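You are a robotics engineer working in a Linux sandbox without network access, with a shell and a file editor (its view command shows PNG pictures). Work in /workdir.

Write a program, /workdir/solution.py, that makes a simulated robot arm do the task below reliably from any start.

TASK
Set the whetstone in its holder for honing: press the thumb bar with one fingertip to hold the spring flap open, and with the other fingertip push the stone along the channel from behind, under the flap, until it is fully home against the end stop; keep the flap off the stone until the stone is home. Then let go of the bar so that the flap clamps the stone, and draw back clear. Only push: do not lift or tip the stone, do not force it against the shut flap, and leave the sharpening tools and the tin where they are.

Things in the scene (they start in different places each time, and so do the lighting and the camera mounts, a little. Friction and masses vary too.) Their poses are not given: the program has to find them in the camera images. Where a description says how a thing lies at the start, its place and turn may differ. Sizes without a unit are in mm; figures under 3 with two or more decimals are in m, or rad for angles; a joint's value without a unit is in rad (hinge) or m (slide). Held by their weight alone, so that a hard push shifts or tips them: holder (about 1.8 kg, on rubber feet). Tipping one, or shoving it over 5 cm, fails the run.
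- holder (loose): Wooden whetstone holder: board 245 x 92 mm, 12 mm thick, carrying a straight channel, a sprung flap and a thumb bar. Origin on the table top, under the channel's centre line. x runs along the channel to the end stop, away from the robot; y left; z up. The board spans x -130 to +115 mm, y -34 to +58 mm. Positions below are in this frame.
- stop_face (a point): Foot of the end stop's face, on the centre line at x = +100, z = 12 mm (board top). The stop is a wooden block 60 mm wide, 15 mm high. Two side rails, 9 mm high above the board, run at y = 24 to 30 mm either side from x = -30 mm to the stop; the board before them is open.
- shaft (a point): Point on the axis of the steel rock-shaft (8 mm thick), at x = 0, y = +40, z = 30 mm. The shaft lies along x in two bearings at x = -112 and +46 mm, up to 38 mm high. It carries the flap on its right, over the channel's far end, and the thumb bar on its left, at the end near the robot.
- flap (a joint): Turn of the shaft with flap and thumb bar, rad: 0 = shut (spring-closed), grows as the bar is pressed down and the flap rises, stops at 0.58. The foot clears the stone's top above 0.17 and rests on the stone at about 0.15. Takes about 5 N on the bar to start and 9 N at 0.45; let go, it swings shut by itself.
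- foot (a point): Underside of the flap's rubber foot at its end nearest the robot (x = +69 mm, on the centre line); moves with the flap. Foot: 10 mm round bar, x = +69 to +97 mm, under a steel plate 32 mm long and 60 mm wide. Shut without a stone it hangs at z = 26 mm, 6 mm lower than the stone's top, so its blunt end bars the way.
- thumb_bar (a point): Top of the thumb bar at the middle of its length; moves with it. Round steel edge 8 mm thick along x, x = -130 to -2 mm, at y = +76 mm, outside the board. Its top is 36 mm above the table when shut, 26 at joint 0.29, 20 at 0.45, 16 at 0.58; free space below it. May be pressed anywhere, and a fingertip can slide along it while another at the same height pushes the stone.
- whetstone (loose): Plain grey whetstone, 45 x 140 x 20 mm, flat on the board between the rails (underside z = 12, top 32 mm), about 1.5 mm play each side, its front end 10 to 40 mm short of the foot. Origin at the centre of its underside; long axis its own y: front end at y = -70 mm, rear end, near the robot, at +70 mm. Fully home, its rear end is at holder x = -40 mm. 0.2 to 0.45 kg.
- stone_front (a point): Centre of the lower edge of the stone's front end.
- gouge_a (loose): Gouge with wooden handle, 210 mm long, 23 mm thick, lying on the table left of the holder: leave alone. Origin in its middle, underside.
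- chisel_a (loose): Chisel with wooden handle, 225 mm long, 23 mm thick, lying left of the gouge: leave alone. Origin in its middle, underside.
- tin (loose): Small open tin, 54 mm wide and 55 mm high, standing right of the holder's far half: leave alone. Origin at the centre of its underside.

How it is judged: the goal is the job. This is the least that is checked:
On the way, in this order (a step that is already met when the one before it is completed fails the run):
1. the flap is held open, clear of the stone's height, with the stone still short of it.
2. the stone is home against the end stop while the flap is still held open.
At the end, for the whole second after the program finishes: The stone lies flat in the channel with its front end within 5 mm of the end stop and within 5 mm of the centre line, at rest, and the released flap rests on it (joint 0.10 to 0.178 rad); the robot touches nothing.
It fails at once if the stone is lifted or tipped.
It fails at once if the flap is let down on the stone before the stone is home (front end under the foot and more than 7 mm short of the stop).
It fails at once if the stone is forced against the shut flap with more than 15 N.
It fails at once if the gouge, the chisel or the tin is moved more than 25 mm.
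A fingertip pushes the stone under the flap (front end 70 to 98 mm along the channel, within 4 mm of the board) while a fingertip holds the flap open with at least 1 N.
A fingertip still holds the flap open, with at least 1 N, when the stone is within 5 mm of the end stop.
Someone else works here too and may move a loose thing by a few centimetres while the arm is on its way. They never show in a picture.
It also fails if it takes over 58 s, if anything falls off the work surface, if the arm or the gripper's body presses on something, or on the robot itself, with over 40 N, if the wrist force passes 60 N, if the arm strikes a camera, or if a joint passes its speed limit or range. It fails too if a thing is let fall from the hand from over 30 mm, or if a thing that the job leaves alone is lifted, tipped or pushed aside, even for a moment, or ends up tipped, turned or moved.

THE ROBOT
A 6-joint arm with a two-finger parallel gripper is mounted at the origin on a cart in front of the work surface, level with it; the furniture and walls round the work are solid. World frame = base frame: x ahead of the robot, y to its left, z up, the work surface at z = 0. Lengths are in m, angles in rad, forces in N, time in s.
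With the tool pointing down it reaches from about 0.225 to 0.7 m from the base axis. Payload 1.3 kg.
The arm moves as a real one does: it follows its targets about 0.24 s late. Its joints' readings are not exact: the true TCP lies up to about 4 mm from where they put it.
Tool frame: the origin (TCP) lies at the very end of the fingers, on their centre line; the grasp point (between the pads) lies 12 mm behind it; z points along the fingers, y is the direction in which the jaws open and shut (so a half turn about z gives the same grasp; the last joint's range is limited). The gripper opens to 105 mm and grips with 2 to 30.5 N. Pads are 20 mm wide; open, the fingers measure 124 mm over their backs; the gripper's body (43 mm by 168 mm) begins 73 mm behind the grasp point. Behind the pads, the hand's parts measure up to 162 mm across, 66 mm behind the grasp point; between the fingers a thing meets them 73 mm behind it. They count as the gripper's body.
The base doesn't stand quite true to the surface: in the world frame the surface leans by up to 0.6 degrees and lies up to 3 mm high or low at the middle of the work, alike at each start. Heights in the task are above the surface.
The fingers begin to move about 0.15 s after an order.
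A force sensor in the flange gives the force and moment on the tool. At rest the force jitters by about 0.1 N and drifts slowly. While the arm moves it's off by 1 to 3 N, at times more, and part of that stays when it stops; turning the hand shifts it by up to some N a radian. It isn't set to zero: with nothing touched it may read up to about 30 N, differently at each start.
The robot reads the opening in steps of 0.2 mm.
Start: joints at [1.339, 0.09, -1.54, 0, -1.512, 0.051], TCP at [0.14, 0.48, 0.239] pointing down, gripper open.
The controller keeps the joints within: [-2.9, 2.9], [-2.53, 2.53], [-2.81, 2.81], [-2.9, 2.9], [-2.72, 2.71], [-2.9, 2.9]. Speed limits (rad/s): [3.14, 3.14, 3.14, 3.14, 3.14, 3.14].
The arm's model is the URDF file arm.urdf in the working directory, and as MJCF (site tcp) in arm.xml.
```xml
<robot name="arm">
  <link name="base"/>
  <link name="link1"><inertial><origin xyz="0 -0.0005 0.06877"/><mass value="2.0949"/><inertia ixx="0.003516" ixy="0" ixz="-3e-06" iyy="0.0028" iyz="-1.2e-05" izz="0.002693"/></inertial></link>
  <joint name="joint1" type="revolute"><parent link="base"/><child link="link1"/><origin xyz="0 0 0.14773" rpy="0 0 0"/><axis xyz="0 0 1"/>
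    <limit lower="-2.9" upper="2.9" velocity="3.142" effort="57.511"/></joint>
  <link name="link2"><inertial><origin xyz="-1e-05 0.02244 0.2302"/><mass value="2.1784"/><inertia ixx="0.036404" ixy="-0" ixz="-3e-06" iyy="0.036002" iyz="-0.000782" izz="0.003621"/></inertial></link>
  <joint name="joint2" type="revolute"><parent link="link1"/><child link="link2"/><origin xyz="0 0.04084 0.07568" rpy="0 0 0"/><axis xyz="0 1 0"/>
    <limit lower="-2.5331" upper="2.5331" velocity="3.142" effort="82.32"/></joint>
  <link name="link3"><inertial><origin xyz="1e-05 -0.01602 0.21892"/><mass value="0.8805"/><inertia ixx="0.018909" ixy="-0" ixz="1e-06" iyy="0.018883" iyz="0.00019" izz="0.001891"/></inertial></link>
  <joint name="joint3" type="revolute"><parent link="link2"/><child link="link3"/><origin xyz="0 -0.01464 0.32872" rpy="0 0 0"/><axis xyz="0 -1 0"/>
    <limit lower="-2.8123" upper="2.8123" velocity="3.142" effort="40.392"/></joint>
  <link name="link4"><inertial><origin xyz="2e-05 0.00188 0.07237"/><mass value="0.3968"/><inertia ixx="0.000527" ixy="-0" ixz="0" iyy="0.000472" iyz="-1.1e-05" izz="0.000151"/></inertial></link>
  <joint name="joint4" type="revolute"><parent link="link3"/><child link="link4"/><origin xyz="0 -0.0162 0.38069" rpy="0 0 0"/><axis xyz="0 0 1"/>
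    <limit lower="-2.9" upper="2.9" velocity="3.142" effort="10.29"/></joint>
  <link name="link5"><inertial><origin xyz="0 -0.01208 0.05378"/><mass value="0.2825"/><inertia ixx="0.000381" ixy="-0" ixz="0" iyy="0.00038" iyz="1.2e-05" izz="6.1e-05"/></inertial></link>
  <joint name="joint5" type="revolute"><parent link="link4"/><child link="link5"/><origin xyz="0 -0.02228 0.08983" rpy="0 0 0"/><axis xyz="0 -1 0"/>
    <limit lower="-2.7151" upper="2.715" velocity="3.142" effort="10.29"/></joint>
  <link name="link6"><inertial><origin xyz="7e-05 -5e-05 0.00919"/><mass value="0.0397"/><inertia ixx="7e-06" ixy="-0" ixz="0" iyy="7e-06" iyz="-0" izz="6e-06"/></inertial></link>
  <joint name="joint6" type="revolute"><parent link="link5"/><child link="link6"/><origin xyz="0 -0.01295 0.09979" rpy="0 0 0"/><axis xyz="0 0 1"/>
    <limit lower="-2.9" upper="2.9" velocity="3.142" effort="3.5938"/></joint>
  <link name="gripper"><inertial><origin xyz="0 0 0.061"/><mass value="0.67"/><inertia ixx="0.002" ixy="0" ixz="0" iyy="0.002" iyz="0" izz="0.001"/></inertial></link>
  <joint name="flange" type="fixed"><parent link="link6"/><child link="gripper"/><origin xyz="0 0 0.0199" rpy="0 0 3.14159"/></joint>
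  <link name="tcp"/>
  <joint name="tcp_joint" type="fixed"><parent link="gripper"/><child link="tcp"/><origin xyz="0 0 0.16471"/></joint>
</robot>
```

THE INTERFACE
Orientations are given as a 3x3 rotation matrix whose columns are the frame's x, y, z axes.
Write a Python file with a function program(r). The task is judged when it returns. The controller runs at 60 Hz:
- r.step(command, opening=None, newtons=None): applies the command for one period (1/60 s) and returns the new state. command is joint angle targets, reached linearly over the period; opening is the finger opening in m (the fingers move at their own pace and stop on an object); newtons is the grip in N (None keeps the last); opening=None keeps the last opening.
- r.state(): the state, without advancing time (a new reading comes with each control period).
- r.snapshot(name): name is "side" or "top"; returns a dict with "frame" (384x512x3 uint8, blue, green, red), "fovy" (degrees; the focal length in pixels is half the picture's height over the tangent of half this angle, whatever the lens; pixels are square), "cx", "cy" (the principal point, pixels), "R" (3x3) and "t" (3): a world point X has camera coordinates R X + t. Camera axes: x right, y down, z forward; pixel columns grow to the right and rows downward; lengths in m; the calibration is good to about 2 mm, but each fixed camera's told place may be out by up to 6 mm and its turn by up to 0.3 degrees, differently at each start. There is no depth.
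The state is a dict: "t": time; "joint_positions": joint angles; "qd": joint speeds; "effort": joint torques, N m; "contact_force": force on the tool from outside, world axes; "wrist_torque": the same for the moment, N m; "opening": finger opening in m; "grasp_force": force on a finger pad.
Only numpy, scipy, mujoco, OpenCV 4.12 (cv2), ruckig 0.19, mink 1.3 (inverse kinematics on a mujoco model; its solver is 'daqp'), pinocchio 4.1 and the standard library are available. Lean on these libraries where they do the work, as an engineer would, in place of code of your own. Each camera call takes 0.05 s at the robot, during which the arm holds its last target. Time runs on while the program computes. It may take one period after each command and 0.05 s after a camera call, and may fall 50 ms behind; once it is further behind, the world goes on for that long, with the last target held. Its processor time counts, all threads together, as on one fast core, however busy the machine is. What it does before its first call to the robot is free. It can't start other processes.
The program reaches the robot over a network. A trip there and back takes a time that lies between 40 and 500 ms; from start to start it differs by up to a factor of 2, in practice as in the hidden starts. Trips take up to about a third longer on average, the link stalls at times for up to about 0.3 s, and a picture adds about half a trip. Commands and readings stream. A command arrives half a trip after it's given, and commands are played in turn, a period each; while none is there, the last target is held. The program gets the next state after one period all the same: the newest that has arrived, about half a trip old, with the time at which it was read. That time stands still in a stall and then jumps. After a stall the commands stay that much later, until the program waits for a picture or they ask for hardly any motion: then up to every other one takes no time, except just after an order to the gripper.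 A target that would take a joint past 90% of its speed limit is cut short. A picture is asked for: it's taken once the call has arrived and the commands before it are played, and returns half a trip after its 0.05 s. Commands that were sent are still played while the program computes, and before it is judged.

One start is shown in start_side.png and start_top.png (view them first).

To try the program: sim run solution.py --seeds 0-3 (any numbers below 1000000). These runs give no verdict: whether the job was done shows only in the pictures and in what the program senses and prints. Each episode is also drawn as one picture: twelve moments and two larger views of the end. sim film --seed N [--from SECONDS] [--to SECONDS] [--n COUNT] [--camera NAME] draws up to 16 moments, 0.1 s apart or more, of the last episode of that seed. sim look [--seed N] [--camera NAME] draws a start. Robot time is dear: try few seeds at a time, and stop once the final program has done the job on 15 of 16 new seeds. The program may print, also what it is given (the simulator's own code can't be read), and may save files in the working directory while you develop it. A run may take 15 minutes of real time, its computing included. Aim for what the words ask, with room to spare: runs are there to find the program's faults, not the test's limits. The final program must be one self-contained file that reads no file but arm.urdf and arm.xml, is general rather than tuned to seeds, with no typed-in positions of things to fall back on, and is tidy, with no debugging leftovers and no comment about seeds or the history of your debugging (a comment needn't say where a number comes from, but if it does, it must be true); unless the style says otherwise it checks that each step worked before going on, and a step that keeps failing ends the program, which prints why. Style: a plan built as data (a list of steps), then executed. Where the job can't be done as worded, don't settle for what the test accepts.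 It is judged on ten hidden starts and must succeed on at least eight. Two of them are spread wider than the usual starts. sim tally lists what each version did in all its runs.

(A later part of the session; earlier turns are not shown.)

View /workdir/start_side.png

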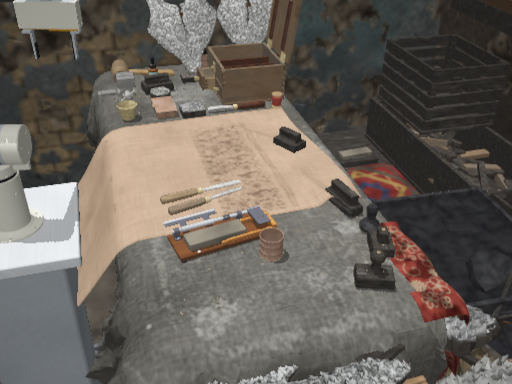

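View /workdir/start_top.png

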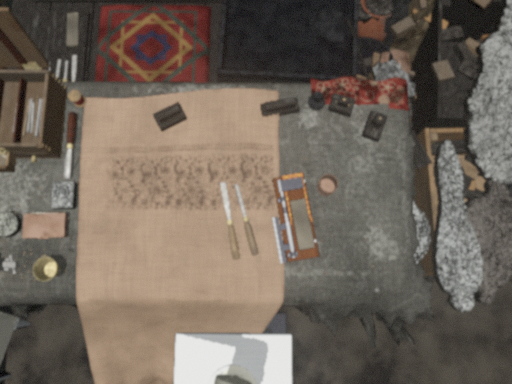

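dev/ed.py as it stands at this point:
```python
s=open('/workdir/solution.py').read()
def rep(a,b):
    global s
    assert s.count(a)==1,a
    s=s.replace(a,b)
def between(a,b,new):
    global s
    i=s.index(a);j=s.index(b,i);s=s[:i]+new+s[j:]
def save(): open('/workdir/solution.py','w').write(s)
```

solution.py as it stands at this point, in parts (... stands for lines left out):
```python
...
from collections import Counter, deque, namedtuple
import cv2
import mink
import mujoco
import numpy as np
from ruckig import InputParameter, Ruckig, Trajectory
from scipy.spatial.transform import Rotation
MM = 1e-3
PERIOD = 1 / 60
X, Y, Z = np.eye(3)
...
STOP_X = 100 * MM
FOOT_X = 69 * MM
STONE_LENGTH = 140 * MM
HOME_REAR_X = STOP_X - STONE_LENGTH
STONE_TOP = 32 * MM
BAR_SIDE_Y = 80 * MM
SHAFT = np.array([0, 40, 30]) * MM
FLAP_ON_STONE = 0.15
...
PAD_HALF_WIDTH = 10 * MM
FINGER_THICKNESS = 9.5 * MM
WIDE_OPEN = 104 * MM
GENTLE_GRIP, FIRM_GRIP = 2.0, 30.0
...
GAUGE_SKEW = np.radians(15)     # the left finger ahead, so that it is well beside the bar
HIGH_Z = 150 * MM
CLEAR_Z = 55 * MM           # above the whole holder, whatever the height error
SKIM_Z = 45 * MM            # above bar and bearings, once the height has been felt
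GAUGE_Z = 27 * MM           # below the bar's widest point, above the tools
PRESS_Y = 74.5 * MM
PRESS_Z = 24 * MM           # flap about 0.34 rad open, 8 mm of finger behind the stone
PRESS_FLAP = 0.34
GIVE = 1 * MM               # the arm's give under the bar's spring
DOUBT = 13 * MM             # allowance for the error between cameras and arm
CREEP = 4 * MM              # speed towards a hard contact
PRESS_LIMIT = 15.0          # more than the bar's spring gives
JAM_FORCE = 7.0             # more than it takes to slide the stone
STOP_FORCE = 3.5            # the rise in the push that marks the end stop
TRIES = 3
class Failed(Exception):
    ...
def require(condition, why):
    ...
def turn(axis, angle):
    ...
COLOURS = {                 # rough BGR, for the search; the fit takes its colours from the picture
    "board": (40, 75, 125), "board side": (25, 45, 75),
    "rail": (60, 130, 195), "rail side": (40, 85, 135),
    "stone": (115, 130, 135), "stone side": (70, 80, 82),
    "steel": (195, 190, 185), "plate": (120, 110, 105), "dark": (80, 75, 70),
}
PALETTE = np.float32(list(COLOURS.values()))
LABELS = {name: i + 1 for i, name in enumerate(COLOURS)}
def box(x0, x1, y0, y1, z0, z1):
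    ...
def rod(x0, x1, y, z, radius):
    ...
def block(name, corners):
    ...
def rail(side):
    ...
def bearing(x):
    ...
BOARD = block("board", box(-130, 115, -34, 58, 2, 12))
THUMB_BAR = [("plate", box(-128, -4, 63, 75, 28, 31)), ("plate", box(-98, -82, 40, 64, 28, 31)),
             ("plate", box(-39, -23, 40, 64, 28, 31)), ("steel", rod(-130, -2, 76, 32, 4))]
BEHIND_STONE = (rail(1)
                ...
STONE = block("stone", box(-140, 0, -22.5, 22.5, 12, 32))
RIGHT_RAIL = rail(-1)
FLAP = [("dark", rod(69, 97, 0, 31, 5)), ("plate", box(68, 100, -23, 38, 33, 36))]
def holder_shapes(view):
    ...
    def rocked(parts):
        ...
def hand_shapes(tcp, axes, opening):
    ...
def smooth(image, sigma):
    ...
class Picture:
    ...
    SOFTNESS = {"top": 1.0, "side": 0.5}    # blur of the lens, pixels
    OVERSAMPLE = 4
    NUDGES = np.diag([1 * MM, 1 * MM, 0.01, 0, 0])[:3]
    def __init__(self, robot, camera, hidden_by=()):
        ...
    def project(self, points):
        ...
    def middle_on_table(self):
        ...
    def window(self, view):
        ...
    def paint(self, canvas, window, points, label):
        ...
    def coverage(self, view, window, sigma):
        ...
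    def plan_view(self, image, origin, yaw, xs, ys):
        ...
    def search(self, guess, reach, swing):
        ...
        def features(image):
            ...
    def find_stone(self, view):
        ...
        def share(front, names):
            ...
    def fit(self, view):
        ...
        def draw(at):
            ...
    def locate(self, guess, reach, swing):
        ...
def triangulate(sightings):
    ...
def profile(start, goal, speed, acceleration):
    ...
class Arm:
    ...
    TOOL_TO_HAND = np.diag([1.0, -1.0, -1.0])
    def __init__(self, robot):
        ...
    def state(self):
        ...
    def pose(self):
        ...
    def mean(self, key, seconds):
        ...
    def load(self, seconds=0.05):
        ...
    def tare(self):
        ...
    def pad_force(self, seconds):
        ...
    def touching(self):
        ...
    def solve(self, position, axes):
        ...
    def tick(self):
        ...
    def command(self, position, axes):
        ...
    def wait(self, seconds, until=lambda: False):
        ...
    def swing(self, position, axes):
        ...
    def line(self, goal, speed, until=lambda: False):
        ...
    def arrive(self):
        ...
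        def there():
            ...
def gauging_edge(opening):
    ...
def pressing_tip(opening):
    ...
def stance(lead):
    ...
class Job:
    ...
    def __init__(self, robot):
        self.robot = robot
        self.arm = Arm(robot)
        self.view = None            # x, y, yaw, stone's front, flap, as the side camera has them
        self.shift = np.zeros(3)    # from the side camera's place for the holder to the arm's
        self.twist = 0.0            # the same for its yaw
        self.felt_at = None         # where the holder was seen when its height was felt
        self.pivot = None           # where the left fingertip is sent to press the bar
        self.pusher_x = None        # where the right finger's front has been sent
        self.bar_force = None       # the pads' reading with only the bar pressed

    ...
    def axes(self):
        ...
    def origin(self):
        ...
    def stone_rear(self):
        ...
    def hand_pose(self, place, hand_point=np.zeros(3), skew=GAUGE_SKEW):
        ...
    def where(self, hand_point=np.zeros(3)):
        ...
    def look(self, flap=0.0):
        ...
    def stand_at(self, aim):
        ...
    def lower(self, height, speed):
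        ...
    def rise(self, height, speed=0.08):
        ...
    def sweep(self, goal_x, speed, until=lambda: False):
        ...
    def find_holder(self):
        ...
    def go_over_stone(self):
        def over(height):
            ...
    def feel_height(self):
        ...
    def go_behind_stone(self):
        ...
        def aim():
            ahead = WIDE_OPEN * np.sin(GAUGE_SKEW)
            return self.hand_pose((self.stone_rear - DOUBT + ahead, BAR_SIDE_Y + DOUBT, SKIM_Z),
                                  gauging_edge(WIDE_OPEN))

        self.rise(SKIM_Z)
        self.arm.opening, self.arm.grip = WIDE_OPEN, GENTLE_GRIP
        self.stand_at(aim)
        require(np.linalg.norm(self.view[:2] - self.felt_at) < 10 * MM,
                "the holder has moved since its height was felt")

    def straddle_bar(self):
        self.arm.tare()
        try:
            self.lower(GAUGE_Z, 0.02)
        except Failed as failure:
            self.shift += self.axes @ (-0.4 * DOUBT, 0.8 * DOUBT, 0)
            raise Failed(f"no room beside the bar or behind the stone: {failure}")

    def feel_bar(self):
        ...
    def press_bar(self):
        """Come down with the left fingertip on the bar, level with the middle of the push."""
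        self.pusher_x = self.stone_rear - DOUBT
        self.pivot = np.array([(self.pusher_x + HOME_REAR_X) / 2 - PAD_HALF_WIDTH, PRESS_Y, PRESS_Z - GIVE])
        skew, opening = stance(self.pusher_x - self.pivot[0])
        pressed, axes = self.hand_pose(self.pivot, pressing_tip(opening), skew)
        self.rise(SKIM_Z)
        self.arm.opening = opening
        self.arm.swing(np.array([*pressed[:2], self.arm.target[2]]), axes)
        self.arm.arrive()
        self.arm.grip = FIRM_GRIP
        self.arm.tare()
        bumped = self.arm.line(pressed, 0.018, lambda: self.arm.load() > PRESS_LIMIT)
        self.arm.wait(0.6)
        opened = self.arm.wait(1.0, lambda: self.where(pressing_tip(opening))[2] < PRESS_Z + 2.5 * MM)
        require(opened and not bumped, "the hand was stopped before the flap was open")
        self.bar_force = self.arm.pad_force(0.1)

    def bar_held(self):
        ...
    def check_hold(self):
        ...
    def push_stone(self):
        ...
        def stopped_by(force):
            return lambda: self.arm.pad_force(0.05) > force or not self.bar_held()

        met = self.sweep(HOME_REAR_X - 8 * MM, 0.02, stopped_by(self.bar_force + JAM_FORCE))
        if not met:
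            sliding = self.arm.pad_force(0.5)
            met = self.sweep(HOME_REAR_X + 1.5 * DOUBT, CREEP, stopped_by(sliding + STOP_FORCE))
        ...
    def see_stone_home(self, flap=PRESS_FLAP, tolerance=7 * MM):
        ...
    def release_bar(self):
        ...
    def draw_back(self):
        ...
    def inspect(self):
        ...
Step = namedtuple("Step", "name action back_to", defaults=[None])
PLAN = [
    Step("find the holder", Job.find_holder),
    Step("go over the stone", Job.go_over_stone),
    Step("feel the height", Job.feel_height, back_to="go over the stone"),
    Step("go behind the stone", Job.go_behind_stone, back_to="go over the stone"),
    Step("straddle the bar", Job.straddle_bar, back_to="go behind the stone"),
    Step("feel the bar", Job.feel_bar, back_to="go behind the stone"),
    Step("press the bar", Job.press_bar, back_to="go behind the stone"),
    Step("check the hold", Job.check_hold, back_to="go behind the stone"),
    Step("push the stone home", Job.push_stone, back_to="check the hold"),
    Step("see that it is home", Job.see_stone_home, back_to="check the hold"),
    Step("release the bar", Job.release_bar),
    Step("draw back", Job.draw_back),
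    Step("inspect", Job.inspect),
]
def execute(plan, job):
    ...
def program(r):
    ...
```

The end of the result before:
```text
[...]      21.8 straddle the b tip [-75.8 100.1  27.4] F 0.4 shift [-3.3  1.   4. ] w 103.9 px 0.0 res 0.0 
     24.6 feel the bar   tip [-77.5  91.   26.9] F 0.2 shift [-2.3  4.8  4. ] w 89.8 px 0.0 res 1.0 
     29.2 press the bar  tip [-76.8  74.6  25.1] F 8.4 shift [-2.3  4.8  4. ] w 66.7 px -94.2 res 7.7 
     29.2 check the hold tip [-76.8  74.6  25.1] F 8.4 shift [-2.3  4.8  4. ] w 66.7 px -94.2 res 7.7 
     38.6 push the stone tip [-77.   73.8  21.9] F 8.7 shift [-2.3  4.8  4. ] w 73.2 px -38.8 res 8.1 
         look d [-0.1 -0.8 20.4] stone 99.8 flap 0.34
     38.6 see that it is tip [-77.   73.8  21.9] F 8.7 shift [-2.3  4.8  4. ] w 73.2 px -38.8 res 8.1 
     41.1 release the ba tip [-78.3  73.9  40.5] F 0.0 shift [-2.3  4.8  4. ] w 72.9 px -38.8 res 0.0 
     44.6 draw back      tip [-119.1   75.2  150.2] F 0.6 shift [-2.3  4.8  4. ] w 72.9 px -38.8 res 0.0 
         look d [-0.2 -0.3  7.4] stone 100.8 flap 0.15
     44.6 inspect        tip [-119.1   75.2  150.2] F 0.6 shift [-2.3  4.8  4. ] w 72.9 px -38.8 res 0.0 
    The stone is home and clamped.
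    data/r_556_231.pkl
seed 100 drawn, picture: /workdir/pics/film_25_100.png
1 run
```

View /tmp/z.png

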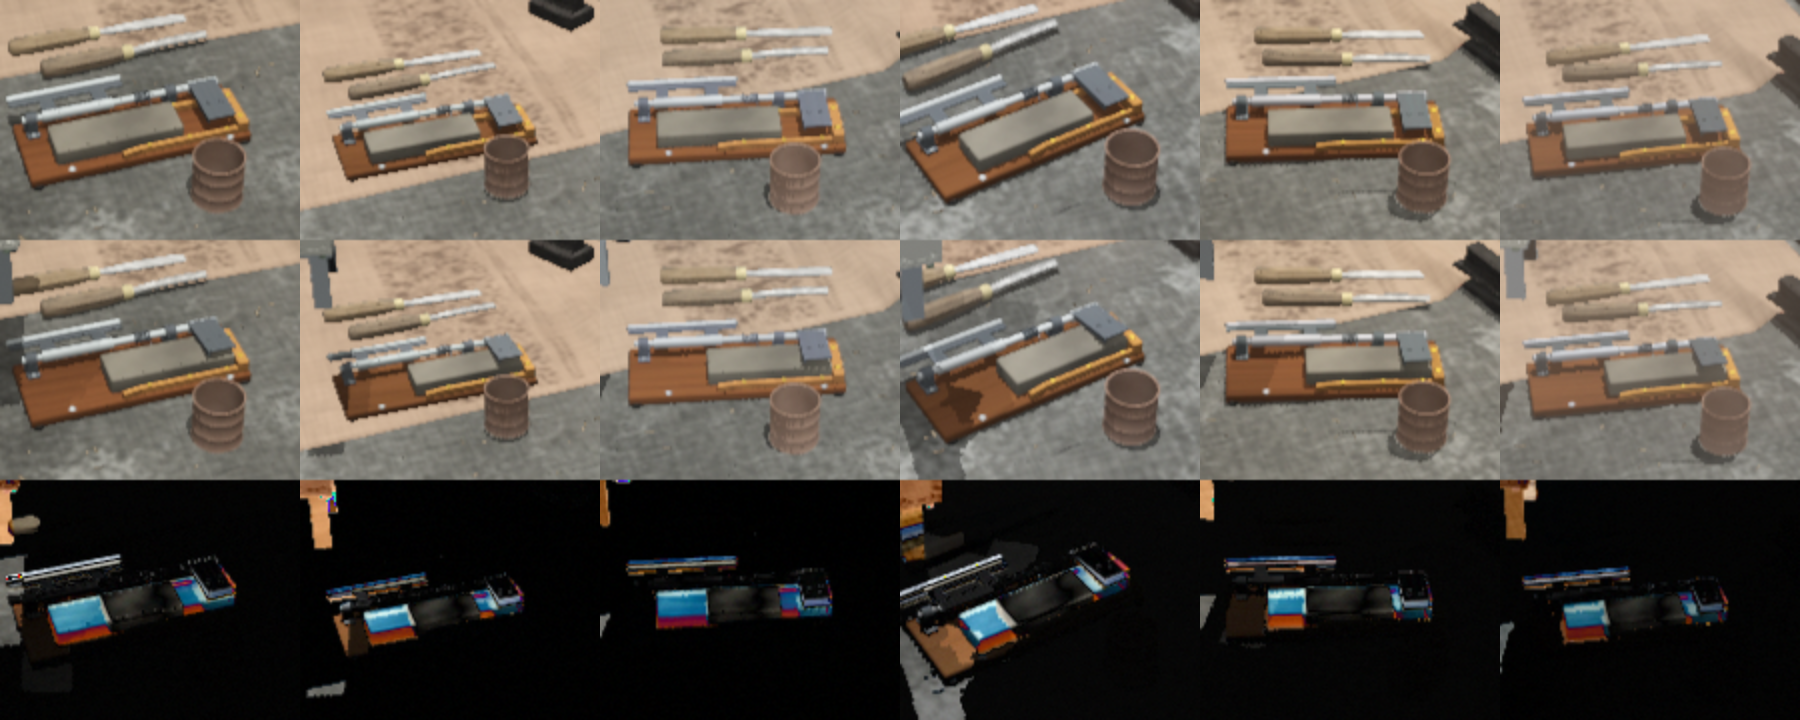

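```bash
cd /workdir/dev; python3 - <<'E'
from ed import *
rep("            self.shift += self.axes @ (-0.4 * DOUBT, 0.8 * DOUBT, 0)\n","            self.shift += self.axes @ Y * 0.8 * DOUBT\n            self.clearance += 0.4 * DOUBT\n")
rep("self.stone_rear - DOUBT + ahead, BAR_SIDE_Y + DOUBT, SKIM_Z),\n                                  gauging_edge(WIDE_OPEN))","self.stone_rear - self.clearance + ahead, BAR_SIDE_Y + DOUBT, SKIM_Z),\n                                  gauging_edge(WIDE_OPEN))")
rep("self.pusher_x = self.stone_rear - DOUBT","self.pusher_x = self.stone_rear - self.clearance")
rep("        self.felt_at = None ","        self.clearance = DOUBT      # how far behind the stone the right finger comes down\n        self.felt_at = None ")
rep("HOME_REAR_X + 1.5 * DOUBT","HOME_REAR_X + 2 * DOUBT")
rep("    def straddle_bar(self):\n",'''    def straddle_bar(self):
        """Come down there; if something is in the way, allow more room next time."""
''')
save()
E
cd ..; cat solution.py; awk 'length>110' solution.py
```

```text
"""Set the whetstone in its holder.

The cameras find the holder and the stone. Two light touches (the stone's top, the side of the
thumb bar) take out the error between cameras and arm. The left fingertip then holds the bar down,
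and the hand turns about it so that the right finger pushes the stone until the end stop is felt.
The left fingertip stays put because its drag along the bar is nearly enough to slide the holder.

Units are m, rad, N and s, except in the drawing of the holder, which is in mm.
"""
from collections import Counter, deque, namedtuple

import cv2
import mink
import mujoco
import numpy as np
from ruckig import InputParameter, Ruckig, Trajectory
from scipy.spatial.transform import Rotation

MM = 1e-3
PERIOD = 1 / 60
X, Y, Z = np.eye(3)

# The holder, in its own frame.
STOP_X = 100 * MM
FOOT_X = 69 * MM
STONE_LENGTH = 140 * MM
HOME_REAR_X = STOP_X - STONE_LENGTH
STONE_TOP = 32 * MM
BAR_SIDE_Y = 80 * MM
SHAFT = np.array([0, 40, 30]) * MM
FLAP_ON_STONE = 0.15

# The hand.
PAD_HALF_WIDTH = 10 * MM
FINGER_THICKNESS = 9.5 * MM
WIDE_OPEN = 104 * MM
GENTLE_GRIP, FIRM_GRIP = 2.0, 30.0

# How the job is done; positions are in the holder's frame.
GAUGE_SKEW = np.radians(15)     # the left finger ahead, so that it is well beside the bar
HIGH_Z = 150 * MM
CLEAR_Z = 55 * MM           # above the whole holder, whatever the height error
SKIM_Z = 45 * MM            # above bar and bearings, once the height has been felt
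GAUGE_Z = 27 * MM           # below the bar's widest point, above the tools
PRESS_Y = 74.5 * MM
PRESS_Z = 24 * MM           # flap about 0.34 rad open, 8 mm of finger behind the stone
PRESS_FLAP = 0.34
GIVE = 1 * MM               # the arm's give under the bar's spring
DOUBT = 13 * MM             # allowance for the error between cameras and arm
CREEP = 4 * MM              # speed towards a hard contact
PRESS_LIMIT = 15.0          # more than the bar's spring gives
JAM_FORCE = 7.0             # more than it takes to slide the stone
STOP_FORCE = 3.5            # the rise in the push that marks the end stop
TRIES = 3


class Failed(Exception):
    """A step did not have its effect."""


def require(condition, why):
    if not condition:
        raise Failed(why)


def turn(axis, angle):
    return Rotation.from_rotvec(axis * angle).as_matrix()


# ---------------------------------------------------------------- a drawing of the holder

COLOURS = {                 # rough BGR, for the search; the fit takes its colours from the picture
    "board": (40, 75, 125), "board side": (25, 45, 75),
    "rail": (60, 130, 195), "rail side": (40, 85, 135),
    "stone": (115, 130, 135), "stone side": (70, 80, 82),
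    "steel": (195, 190, 185), "plate": (120, 110, 105), "dark": (80, 75, 70),
}
PALETTE = np.float32(list(COLOURS.values()))
LABELS = {name: i + 1 for i, name in enumerate(COLOURS)}


def box(x0, x1, y0, y1, z0, z1):
    return np.array([[x, y, z] for z in (z0, z1) for y in (y0, y1) for x in (x0, x1)]) * MM


def rod(x0, x1, y, z, radius):
    return np.array([[x, y + radius * np.cos(a), z + radius * np.sin(a)]
                     for x in (x0, x1) for a in np.arange(12) * np.pi / 6]) * MM


def block(name, corners):
    return [(name + " side", corners), (name, corners[4:])]


def rail(side):
    straight = box(-10, 100, 24 * side, 30 * side, 12, 21)
    mouth = box(-30, -10, 24 * side, 30 * side, 12, 21)
    mouth[::2, 1] += 4 * MM * side
    return block("rail", straight) + block("rail", mouth)


def bearing(x):
    return [("dark", np.vstack([rod(x - 6, x + 6, 40, 30, 8), box(x - 6, x + 6, 32, 48, 12, 12)]))]


BOARD = block("board", box(-130, 115, -34, 58, 2, 12))
THUMB_BAR = [("plate", box(-128, -4, 63, 75, 28, 31)), ("plate", box(-98, -82, 40, 64, 28, 31)),
             ("plate", box(-39, -23, 40, 64, 28, 31)), ("steel", rod(-130, -2, 76, 32, 4))]
BEHIND_STONE = (rail(1)
                + [("steel", rod(-121, 101, 40, 30, 4)), ("steel", rod(-101, -19, 40, 30, 6)),
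                   ("dark", rod(5, 22, 40, 30, 6))]
                + bearing(-112) + bearing(46) + block("rail", box(100, 113, -30, 30, 12, 27)))
STONE = block("stone", box(-140, 0, -22.5, 22.5, 12, 32))
RIGHT_RAIL = rail(-1)
FLAP = [("dark", rod(69, 97, 0, 31, 5)), ("plate", box(68, 100, -23, 38, 33, 36))]


def holder_shapes(view):
    """Convex parts in the world, far to near, for view = (x, y, yaw, stone's front x, flap)."""
    x, y, yaw, stone_front, flap = view
    rock, heading = turn(X, -flap), turn(Z, yaw)

    def rocked(parts):
        return [(name, (points - SHAFT) @ rock.T + SHAFT) for name, points in parts]

    stone = [(name, points + stone_front * X) for name, points in STONE]
    parts = BOARD + rocked(THUMB_BAR) + BEHIND_STONE + stone + RIGHT_RAIL + rocked(FLAP)
    return [(name, points @ heading.T + (x, y, 0)) for name, points in parts]


def hand_shapes(tcp, axes, opening):
    """Outlines of the fingers, the gripper's body and the wrist, in the world."""
    gap = opening / MM / 2
    parts = [box(-12, 12, gap, gap + 10, 0, 85), box(-12, 12, -gap - 10, -gap, 0, 85),
             box(-22, 22, -84, 84, 78, 165), box(-35, 35, -35, 35, 165, 300)]
    return [points @ axes.T + tcp for points in parts]


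# ---------------------------------------------------------------- vision

def smooth(image, sigma):
    return cv2.GaussianBlur(image, (0, 0), sigma)


class Picture:
    """A snapshot, and the means to match the holder's drawing to it."""

    SOFTNESS = {"top": 1.0, "side": 0.5}    # blur of the lens, pixels
    OVERSAMPLE = 4
    NUDGES = np.diag([1 * MM, 1 * MM, 0.01, 0, 0])[:3]

    def __init__(self, robot, camera, hidden_by=()):
        shot = robot.snapshot(camera)
        self.frame = shot["frame"].astype(np.float32)
        self.size = np.array(self.frame.shape[1::-1])
        self.R, self.t = np.array(shot["R"]), np.array(shot["t"])
        self.eye = -self.R.T @ self.t
        self.focal = self.size[1] / 2 / np.tan(np.radians(shot["fovy"]) / 2)
        self.centre = np.array([shot["cx"], shot["cy"]])
        self.softness = self.SOFTNESS[camera]
        hidden = np.zeros(self.frame.shape[:2], np.uint8)
        for points in hidden_by:
            cv2.fillConvexPoly(hidden, cv2.convexHull(self.project(points).astype(np.int32)), 1)
        self.visible = cv2.dilate(hidden, np.ones((7, 7), np.uint8)) == 0

    def project(self, points):
        local = points @ self.R.T + self.t
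        return local[..., :2] / local[..., 2:] * self.focal + self.centre

    def middle_on_table(self):
        return (self.eye - self.R[2] * self.eye[2] / self.R[2, 2])[:2]

    def window(self, view):
        """The rows and columns round the holder."""
        outline = self.project(np.vstack([points for _, points in holder_shapes(view)]))
        low = np.maximum(outline.min(axis=0) - 10, 0).astype(int)
        high = np.minimum(outline.max(axis=0) + 10, self.size).astype(int)
        require(all(high - low > 30), "the holder is out of the picture")
        return np.s_[low[1]:high[1], low[0]:high[0]]

    def paint(self, canvas, window, points, label):
        """Fill a convex part's outline on an oversampled canvas of the window."""
        corner = (window[1].start, window[0].start)
        outline = ((self.project(points) - corner + 0.5) * self.OVERSAMPLE - 0.5) * 16
        cv2.fillConvexPoly(canvas, cv2.convexHull(outline.round().astype(np.int32)), label, shift=4)

    def coverage(self, view, window, sigma):
        """The share of each pixel of a window that each colour of the drawing covers."""
        n = self.OVERSAMPLE
        height, width = self.visible[window].shape
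        labels = np.zeros((height * n, width * n), np.uint8)
        for name, points in holder_shapes(view):
            self.paint(labels, window, points, LABELS[name])
        layers = [cv2.resize(cv2.compare(labels, label, cv2.CMP_EQ), (width, height),
                             interpolation=cv2.INTER_AREA) for label in LABELS.values()]
        return smooth(cv2.merge(layers).astype(np.float32) / 255, sigma)

    def plan_view(self, image, origin, yaw, xs, ys):
        """An image resampled on a grid at the holder's middle height."""
        grid = np.stack(np.broadcast_arrays(xs, ys[:, None], 20 * MM), axis=-1)
        pixels = self.project(grid @ turn(Z, yaw).T + (*origin, 0)).astype(np.float32)
        return cv2.remap(image, pixels, None, cv2.INTER_LINEAR, borderMode=cv2.BORDER_REPLICATE)

    def search(self, guess, reach, swing):
        """The holder's pose within reach and swing of a guess that correlates best with the
        picture, wherever in the channel the stone is."""
        def features(image):
            level = np.log(image + 15)
            return np.dstack([level[..., 2] - level[..., 0], 0.3 * level.mean(axis=-1)])

        cell = 4 * MM
        xs, ys = np.arange(-128 * MM, 115 * MM, cell), np.arange(-32 * MM, 58 * MM, cell)
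        window, drawing, templates = self.window(guess), np.zeros_like(self.frame), []
        for front in np.linspace(25 * MM, STOP_X, 4):
            drawing[window] = self.coverage([*guess[:3], front, guess[4]], window, 1.0) @ PALETTE
            templates.append(self.plan_view(features(drawing), guess[:2], guess[2], xs, ys))
        image = features(smooth(self.frame, 0.7))
        image[~self.visible] = templates[0].mean(axis=(0, 1))
        pad = int(reach / cell)
        wide = [v[0] + cell * np.arange(-pad, len(v) + pad) for v in (xs, ys)]
        matches = []
        for yaw in guess[2] + np.linspace(-swing, swing, 2 * int(swing / 0.07) + 1):
            area = self.plan_view(image, guess[:2], yaw, *wide)
            scores = np.max([cv2.matchTemplate(area, t, cv2.TM_CCOEFF_NORMED) for t in templates], axis=0)
            _, score, _, at = cv2.minMaxLoc(scores)
            shift = turn(Z, yaw)[:2, :2] @ (np.array(at) - pad) * cell
            matches.append((score, *(guess[:2] + shift), yaw))
        score, *pose = max(matches)
        require(score > 0.45, f"the holder is not to be seen (best match {score:.2f})")
        return np.array([*pose, *guess[3:]])

    def find_stone(self, view):
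        """The view with the stone put where its outline best covers the grey in the wooden channel."""
        def share(front, names):
            cover = self.coverage([*view[:3], front, view[4]], window, 0.7)
            return sum(cover[..., LABELS[name] - 1] for name in names)

        window, n = self.window(view), self.OVERSAMPLE
        stone, wood = ("stone", "stone side"), ("board", "rail", "rail side")
        rearmost, foremost = 10 * MM, STOP_X + 5 * MM
        channel = np.maximum(share(rearmost, stone), share(foremost, stone)) > 0.5
        telling = channel & (share(-1.0, wood) > 0.9) & self.visible[window]
        level = np.log(self.frame[window] + 3)
        greyness = np.clip(0.55 - level[..., 2] + level[..., 0], -0.3, 0.3) * telling
        greyness = cv2.resize(greyness, None, fx=n, fy=n)
        fronts, scores = np.arange(rearmost, foremost, 0.5 * MM), []
        heading = turn(Z, view[2])
        for front in fronts:
            inside = np.zeros(greyness.shape, np.uint8)
            self.paint(inside, window, (STONE[0][1] + front * X) @ heading.T + (*view[:2], 0), 1)
            scores.append(greyness[inside > 0].sum())
        best = np.array(scores) >= max(scores) - 0.2 * n * n
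        return np.array([*view[:3], fronts[best].mean(), view[4]])

    def fit(self, view):
        """Refine the pose by robust Gauss-Newton on the pixels; colours and shadows are left free."""
        view = np.array(view)
        window = self.window(view)
        image, visible = smooth(self.frame[window], 0.7), self.visible[window]

        def draw(at):
            return self.coverage(at, window, np.hypot(self.softness, 0.7))

        for _ in range(10):
            cover = draw(view)
            filled = cover.sum(axis=-1, keepdims=True)
            bare = np.float32((filled[..., 0] < 0.02) & visible)
            ground = smooth(image * bare[..., None], 3) / (smooth(bare, 3)[..., None] + 1e-6)
            holder = image - ground * (1 - filled)
            usable = np.float32((filled[..., 0] >= 0.02) & visible)
            weight, light = usable, np.ones_like(filled)
            for _ in range(4):
                basis = (cover * light).reshape(-1, len(LABELS))
                weighted = basis.T * weight.ravel()
                colours = np.linalg.solve(weighted @ basis + np.eye(len(LABELS), dtype=np.float32) / 100,
                                          weighted @ holder.reshape(-1, 3))
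                paint = cover @ colours
                light = ((smooth(weight * (paint * holder).sum(axis=-1), 3) + 10)
                         / (smooth(weight * (paint * paint).sum(axis=-1), 3) + 10))[..., None]
                residual = holder - light * paint
                error = (residual ** 2).sum(axis=-1)
                weight = usable / (1 + error / (3 * np.median(error[usable > 0]) + 20))
            root = np.sqrt(weight)[..., None]
            slopes = []
            for nudge in self.NUDGES:
                change = (draw(view + nudge) - draw(view - nudge)) / 2
                slope = light * (change @ colours) - change.sum(axis=-1, keepdims=True) * ground
                slopes.append((slope * root).ravel())
            slopes = np.array(slopes)
            move = np.linalg.solve(slopes @ slopes.T + 10 * np.eye(len(slopes)),
                                   slopes @ (residual * root).ravel())
            view += np.clip(2 * move, -3, 3) @ self.NUDGES
            if np.abs(move).max() < 0.05:
                break
        return view

    def locate(self, guess, reach, swing):
        rough = self.find_stone(self.search(np.array(guess), reach, swing))
        return self.find_stone(self.fit(rough))


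def triangulate(sightings):
    """The point that best agrees with (eye, point seen on the table) rays and with the table."""
    rows, values = [Z[None]], [[0.0]]
    for eye, point in sightings:
        ray = (point - eye) / np.linalg.norm(point - eye)
        rows.append(np.eye(3) - np.outer(ray, ray))
        values.append(rows[-1] @ point)
    return np.linalg.lstsq(np.vstack(rows), np.concatenate(values), rcond=None)[0]


# ---------------------------------------------------------------- the arm

def profile(start, goal, speed, acceleration):
    """A jerk-limited motion from rest to rest, one point per control period."""
    n = len(start)
    request, path = InputParameter(n), Trajectory(n)
    request.current_position, request.target_position = list(start), list(goal)
    request.max_velocity = [speed] * n
    request.max_acceleration = [acceleration] * n
    request.max_jerk = [8 * acceleration] * n
    Ruckig(n).calculate(request, path)
    times = np.append(np.arange(PERIOD, path.duration, PERIOD), path.duration)
    return [np.array(path.at_time(t)[0]) for t in times]


class Arm:
    """Moves the hand, fingers down. The hand's axes: x ahead, y to the left finger, z up."""
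< truncated lines 329-349 >
...o_world("tcp", "site")
        return tcp.translation(), tcp.rotation().as_matrix() @ self.TOOL_TO_HAND

    def mean(self, key, seconds):
        return np.mean([s[key] for s in self.readings if s["t"] >= self.state["t"] - seconds], axis=0)

    def load(self, seconds=0.05):
        """The upward force on the hand."""
        return self.mean("contact_force", seconds)[2] - self.idle_load

    def tare(self):
        self.idle_load += self.load(0.15)

    def pad_force(self, seconds):
        """The force on both fingers together; unlike the wrist's, it does not shift as the hand turns."""
        return 2 * self.mean("grasp_force", seconds)

    def touching(self):
        return self.pad_force(0.03) > 1.5 or self.load() > 6.0

    def solve(self, position, axes):
        self.model.update(self.joints)
        self.task.set_target(mink.SE3.from_rotation_and_translation(
            mink.SO3.from_matrix(axes @ self.TOOL_TO_HAND), position))
        for _ in range(80):
            change = mink.solve_ik(self.model, [self.task], 1.0, "daqp", damping=1e-5)
            self.model.integrate_inplace(change / max(1.0, np.abs(change).max() / 0.2), 1.0)
            if np.abs(self.task.compute_error(self.model)).max() < 2e-5:
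                return self.model.q
        raise Failed(f"{position.round(3)} is out of reach")

    def tick(self):
        state = self.robot.step(self.joints, self.opening, self.grip)
        if state["t"] > self.state["t"]:
            self.readings.append(state)

    def command(self, position, axes):
        self.joints, self.target, self.axes = self.solve(position, axes), position, axes
        self.tick()

    def wait(self, seconds, until=lambda: False):
        end = self.state["t"] + seconds
        while self.state["t"] < end:
            self.tick()
            if until():
                return True
        return False

    def swing(self, position, axes):
        """Move in joint space."""
        for self.joints in profile(self.joints, self.solve(position, axes), 1.3, 2.5):
            self.tick()
        self.target, self.axes = position, axes

    def line(self, goal, speed, until=lambda: False):
        """Move straight; True if until() cut the motion short."""
        start = self.target
        length = max(np.linalg.norm(goal - start), 1e-6)
        for (done,) in profile([0.0], [length], speed, 0.4):
            self.command(start + (goal - start) * done / length, self.axes)
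            if until():
                return True
        return False

    def arrive(self):
        """Wait until the hand is at its target, or at rest as near as the joints' friction lets it."""
        patience = self.state["t"] + 1.2

        def there():
            slack = 0.6 * MM if self.state["t"] < patience else 2.5 * MM
            return (np.linalg.norm(self.pose()[0] - self.target) < slack
                    and abs(self.state["opening"] - self.opening) < 1.5 * MM)
        require(self.wait(2.5, there), "the hand is held up short of its target")


# ---------------------------------------------------------------- the steps

def gauging_edge(opening):
    """Leading edge of the left pad, in the hand's frame."""
    return np.array([PAD_HALF_WIDTH, opening / 2, 0])


def pressing_tip(opening):
    """Middle of the left fingertip."""
    return np.array([0, (opening + FINGER_THICKNESS) / 2, 0])


def stance(lead):
    """The hand's skew and opening that, with the left fingertip on the bar, put the right finger
    on the channel's centre line with its front `lead` further along than that fingertip."""
    skews = np.linspace(0.9, -0.72, 200)
    spans = (PRESS_Y - PAD_HALF_WIDTH * np.sin(skews)) / np.cos(skews)
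    leads = (PAD_HALF_WIDTH * np.cos(skews) - spans * np.sin(skews)
             + FINGER_THICKNESS / 2 * np.abs(np.sin(skews)))
    return np.interp(lead, leads, skews), np.interp(lead, leads, spans) - FINGER_THICKNESS


class Job:
    """What is known of the holder, and the steps that act on it."""

    def __init__(self, robot):
        self.robot = robot
        self.arm = Arm(robot)
        self.view = None            # x, y, yaw, stone's front, flap, as the side camera has them
        self.shift = np.zeros(3)    # from the side camera's place for the holder to the arm's
        self.twist = 0.0            # the same for its yaw
        self.clearance = DOUBT      # how far behind the stone the right finger comes down
        self.felt_at = None         # where the holder was seen when its height was felt
        self.pivot = None           # where the left fingertip is sent to press the bar
        self.pusher_x = None        # where the right finger's front has been sent
        self.bar_force = None       # the pads' reading with only the bar pressed

    # The holder's frame.

    @property
    def axes(self):
        return turn(Z, self.view[2] + self.twist)

    @property
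    def origin(self):
        return self.shift + (*self.view[:2], 0)

    @property
    def stone_rear(self):
        return self.view[3] - STONE_LENGTH

    def hand_pose(self, place, hand_point=np.zeros(3), skew=GAUGE_SKEW):
        """The TCP and hand axes that put a point of the hand at a place in the holder's frame."""
        axes = self.axes @ turn(Z, -skew)
        return self.origin + self.axes @ place - axes @ hand_point, axes

    def where(self, hand_point=np.zeros(3)):
        """The measured place of a point of the hand, in the holder's frame."""
        tcp, axes = self.arm.pose()
        return self.axes.T @ (tcp + axes @ hand_point - self.origin)

    # Shared actions.

    def look(self, flap=0.0):
        """A new view from the side camera, with the hand left out."""
        hand = hand_shapes(*self.arm.pose(), self.arm.state["opening"])
        return Picture(self.robot, "side", hand).locate([*self.view[:4], flap], 70 * MM, 0.3)

    def stand_at(self, aim):
        """Go to the pose that aim() gives, and follow the holder or stone if they were moved."""
        for _ in range(TRIES):
            self.arm.swing(*aim())
            self.arm.arrive()
            view = self.look()
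            if np.all(np.abs(view - self.view)[:4] < (3 * MM, 4 * MM, 0.04, 4 * MM)):
                return
            self.view = view
        raise Failed("the holder does not stay in one place")

    def lower(self, height, speed):
        """Go straight down through what should be free space."""
        goal = np.array([*self.arm.target[:2], self.origin[2] + height])
        if not self.arm.line(goal, speed, self.arm.touching):
            self.arm.arrive()
        require(not self.arm.touching(), "the hand bumped into something")

    def rise(self, height, speed=0.08):
        """Go straight up, unless the hand is that high already."""
        goal = np.array([*self.arm.target[:2], self.origin[2] + height])
        if self.arm.target[2] < goal[2]:
            self.arm.line(goal, speed)
        require(self.arm.wait(2.0, lambda: self.where()[2] > height - 5 * MM), "the hand did not rise")

    def sweep(self, goal_x, speed, until=lambda: False):
        """Turn about the left fingertip, moving the right finger along the channel to goal_x;
        True if until() cut the motion short."""
        for (self.pusher_x,) in profile([self.pusher_x], [goal_x], speed, 0.1):
            skew, self.arm.opening = stance(self.pusher_x - self.pivot[0])
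            self.arm.command(*self.hand_pose(self.pivot, pressing_tip(self.arm.opening), skew))
            if until():
                return True
        return False

    # Steps.

    def find_holder(self):
        top, side = Picture(self.robot, "top"), Picture(self.robot, "side")
        above = top.locate([*top.middle_on_table(), 0, FOOT_X / 2, 0], 0.4, 1.0)
        self.view = side.locate(above, 40 * MM, 0.1)
        on_table = np.array([*self.view[:2], 0])
        origin = triangulate([(top.eye, np.array([*above[:2], 0])), (side.eye, on_table)])
        self.shift = (origin - on_table) * (1, 1, 0)
        self.twist = above[2] - self.view[2]
        require(np.linalg.norm(self.shift) < 30 * MM and abs(self.twist) < 0.1,
                "the cameras disagree about the holder")

    def go_over_stone(self):
        def over(height):
            return self.hand_pose((self.stone_rear + 0.4 * STONE_LENGTH, 0, height))

        self.rise(CLEAR_Z)
        self.arm.opening = 1 * MM
        if self.arm.target[2] > HIGH_Z:
            self.arm.swing(*over(HIGH_Z))
        self.stand_at(lambda: over(CLEAR_Z))

    def feel_height(self):
        """Touch the top of the stone."""
        self.arm.tare()
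        self.lower(STONE_TOP + 12 * MM, 0.04)
        touched = self.arm.line(self.arm.target - 24 * MM * Z, CREEP, self.arm.touching)
        require(touched, "the stone's top was not felt")
        self.shift[2] += self.where()[2] - STONE_TOP
        self.felt_at = self.view[:2]

    def go_behind_stone(self):
        """Hold the open hand with the right finger behind the stone and the left outside the bar."""
        def aim():
            ahead = WIDE_OPEN * np.sin(GAUGE_SKEW)
            return self.hand_pose((self.stone_rear - self.clearance + ahead, BAR_SIDE_Y + DOUBT, SKIM_Z),
                                  gauging_edge(WIDE_OPEN))

        self.rise(SKIM_Z)
        self.arm.opening, self.arm.grip = WIDE_OPEN, GENTLE_GRIP
        self.stand_at(aim)
        require(np.linalg.norm(self.view[:2] - self.felt_at) < 10 * MM,
                "the holder has moved since its height was felt")

    def straddle_bar(self):
        """Come down there; if something is in the way, allow more room next time."""
        self.arm.tare()
        try:
            self.lower(GAUGE_Z, 0.02)
        except Failed as failure:
            self.shift += self.axes @ Y * 0.8 * DOUBT
            self.clearance += 0.4 * DOUBT
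            raise Failed(f"no room beside the bar or behind the stone: {failure}")

    def feel_bar(self):
        """Close the fingers gently until the left one stops on the side of the bar."""
        narrowest = 55 * MM         # any less and the right finger could meet the bearing
        for (self.arm.opening,) in profile([WIDE_OPEN], [narrowest], 0.04, 0.4):
            self.arm.tick()
        self.arm.wait(0.9)
        opening = self.arm.state["opening"]
        error = self.where(gauging_edge(opening))[1] - BAR_SIDE_Y
        self.shift += self.axes @ Y * error
        self.arm.opening = min(opening + 12 * MM, WIDE_OPEN)
        require(self.arm.wait(2.0, lambda: self.arm.state["opening"] > self.arm.opening - 4 * MM),
                "the fingers did not open")
        require(opening > narrowest + 2 * MM, "the side of the thumb bar was not felt")

    def press_bar(self):
        """Come down with the left fingertip on the bar, level with the middle of the push."""
        self.pusher_x = self.stone_rear - self.clearance
        self.pivot = np.array([(self.pusher_x + HOME_REAR_X) / 2 - PAD_HALF_WIDTH, PRESS_Y, PRESS_Z - GIVE])
        skew, opening = stance(self.pusher_x - self.pivot[0])
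        pressed, axes = self.hand_pose(self.pivot, pressing_tip(opening), skew)
        self.rise(SKIM_Z)
        self.arm.opening = opening
        self.arm.swing(np.array([*pressed[:2], self.arm.target[2]]), axes)
        self.arm.arrive()
        self.arm.grip = FIRM_GRIP
        self.arm.tare()
        bumped = self.arm.line(pressed, 0.018, lambda: self.arm.load() > PRESS_LIMIT)
        self.arm.wait(0.6)
        opened = self.arm.wait(1.0, lambda: self.where(pressing_tip(opening))[2] < PRESS_Z + 2.5 * MM)
        require(opened and not bumped, "the hand was stopped before the flap was open")
        self.bar_force = self.arm.pad_force(0.1)

    def bar_held(self):
        return self.arm.load(0.3) > 2.5

    def check_hold(self):
        require(self.bar_held(), "the fingertip is not on the thumb bar")

    def push_stone(self):
        """Push most of the way, then creep until the force rises above the stone's friction."""
        def stopped_by(force):
            return lambda: self.arm.pad_force(0.05) > force or not self.bar_held()

        met = self.sweep(HOME_REAR_X - 8 * MM, 0.02, stopped_by(self.bar_force + JAM_FORCE))
        if not met:
            sliding = self.arm.pad_force(0.5)
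            met = self.sweep(HOME_REAR_X + 2 * DOUBT, CREEP, stopped_by(sliding + STOP_FORCE))
        # The finger comes off the stone, so that it can neither shove the holder nor lift the stone.
        self.sweep(self.pusher_x - 12 * MM, 0.025)
        self.arm.wait(0.5)
        self.check_hold()
        require(met, "the end stop was not felt")

    def see_stone_home(self, flap=PRESS_FLAP, tolerance=7 * MM):
        """Tell the end stop from a jam; beside the hand and in its shadow the stone is seen less well."""
        gap = STOP_X - self.look(flap)[3]
        require(gap < tolerance, f"the stone is seen {gap / MM:.0f} mm short of the end stop")

    def release_bar(self):
        self.rise(SKIM_Z, 0.02)
        require(self.arm.pad_force(0.05) < 1.5, "a finger is still touching something")

    def draw_back(self):
        self.rise(HIGH_Z, 0.15)
        self.arm.swing(*self.hand_pose((-130 * MM, 35 * MM, HIGH_Z)))
        self.arm.arrive()

    def inspect(self):
        self.see_stone_home(FLAP_ON_STONE, tolerance=4 * MM)


# ---------------------------------------------------------------- the plan

# A step that fails is repeated, or the plan resumes at its back_to.
Step = namedtuple("Step", "name action back_to", defaults=[None])

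PLAN = [
    Step("find the holder", Job.find_holder),
    Step("go over the stone", Job.go_over_stone),
    Step("feel the height", Job.feel_height, back_to="go over the stone"),
    Step("go behind the stone", Job.go_behind_stone, back_to="go over the stone"),
    Step("straddle the bar", Job.straddle_bar, back_to="go behind the stone"),
    Step("feel the bar", Job.feel_bar, back_to="go behind the stone"),
    Step("press the bar", Job.press_bar, back_to="go behind the stone"),
    Step("check the hold", Job.check_hold, back_to="go behind the stone"),
    Step("push the stone home", Job.push_stone, back_to="check the hold"),
    Step("see that it is home", Job.see_stone_home, back_to="check the hold"),
    Step("release the bar", Job.release_bar),
    Step("draw back", Job.draw_back),
    Step("inspect", Job.inspect),
]


def execute(plan, job):
    names = [step.name for step in plan]
    failures = Counter()
    index = 0
    while index < len(plan):
        step = plan[index]
        try:
            step.action(job)
            index += 1
        except Failed as failure:
            failures[step.name] += 1
            print(f"{step.name}: {failure}")
            index = names.index(step.back_to or step.name)
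            if failures[step.name] == TRIES:
                print(f"Stopped: '{step.name}' failed {TRIES} times.")
                return
    print("The stone is home and clamped.")


def program(r):
    execute(PLAN, Job(r))
```

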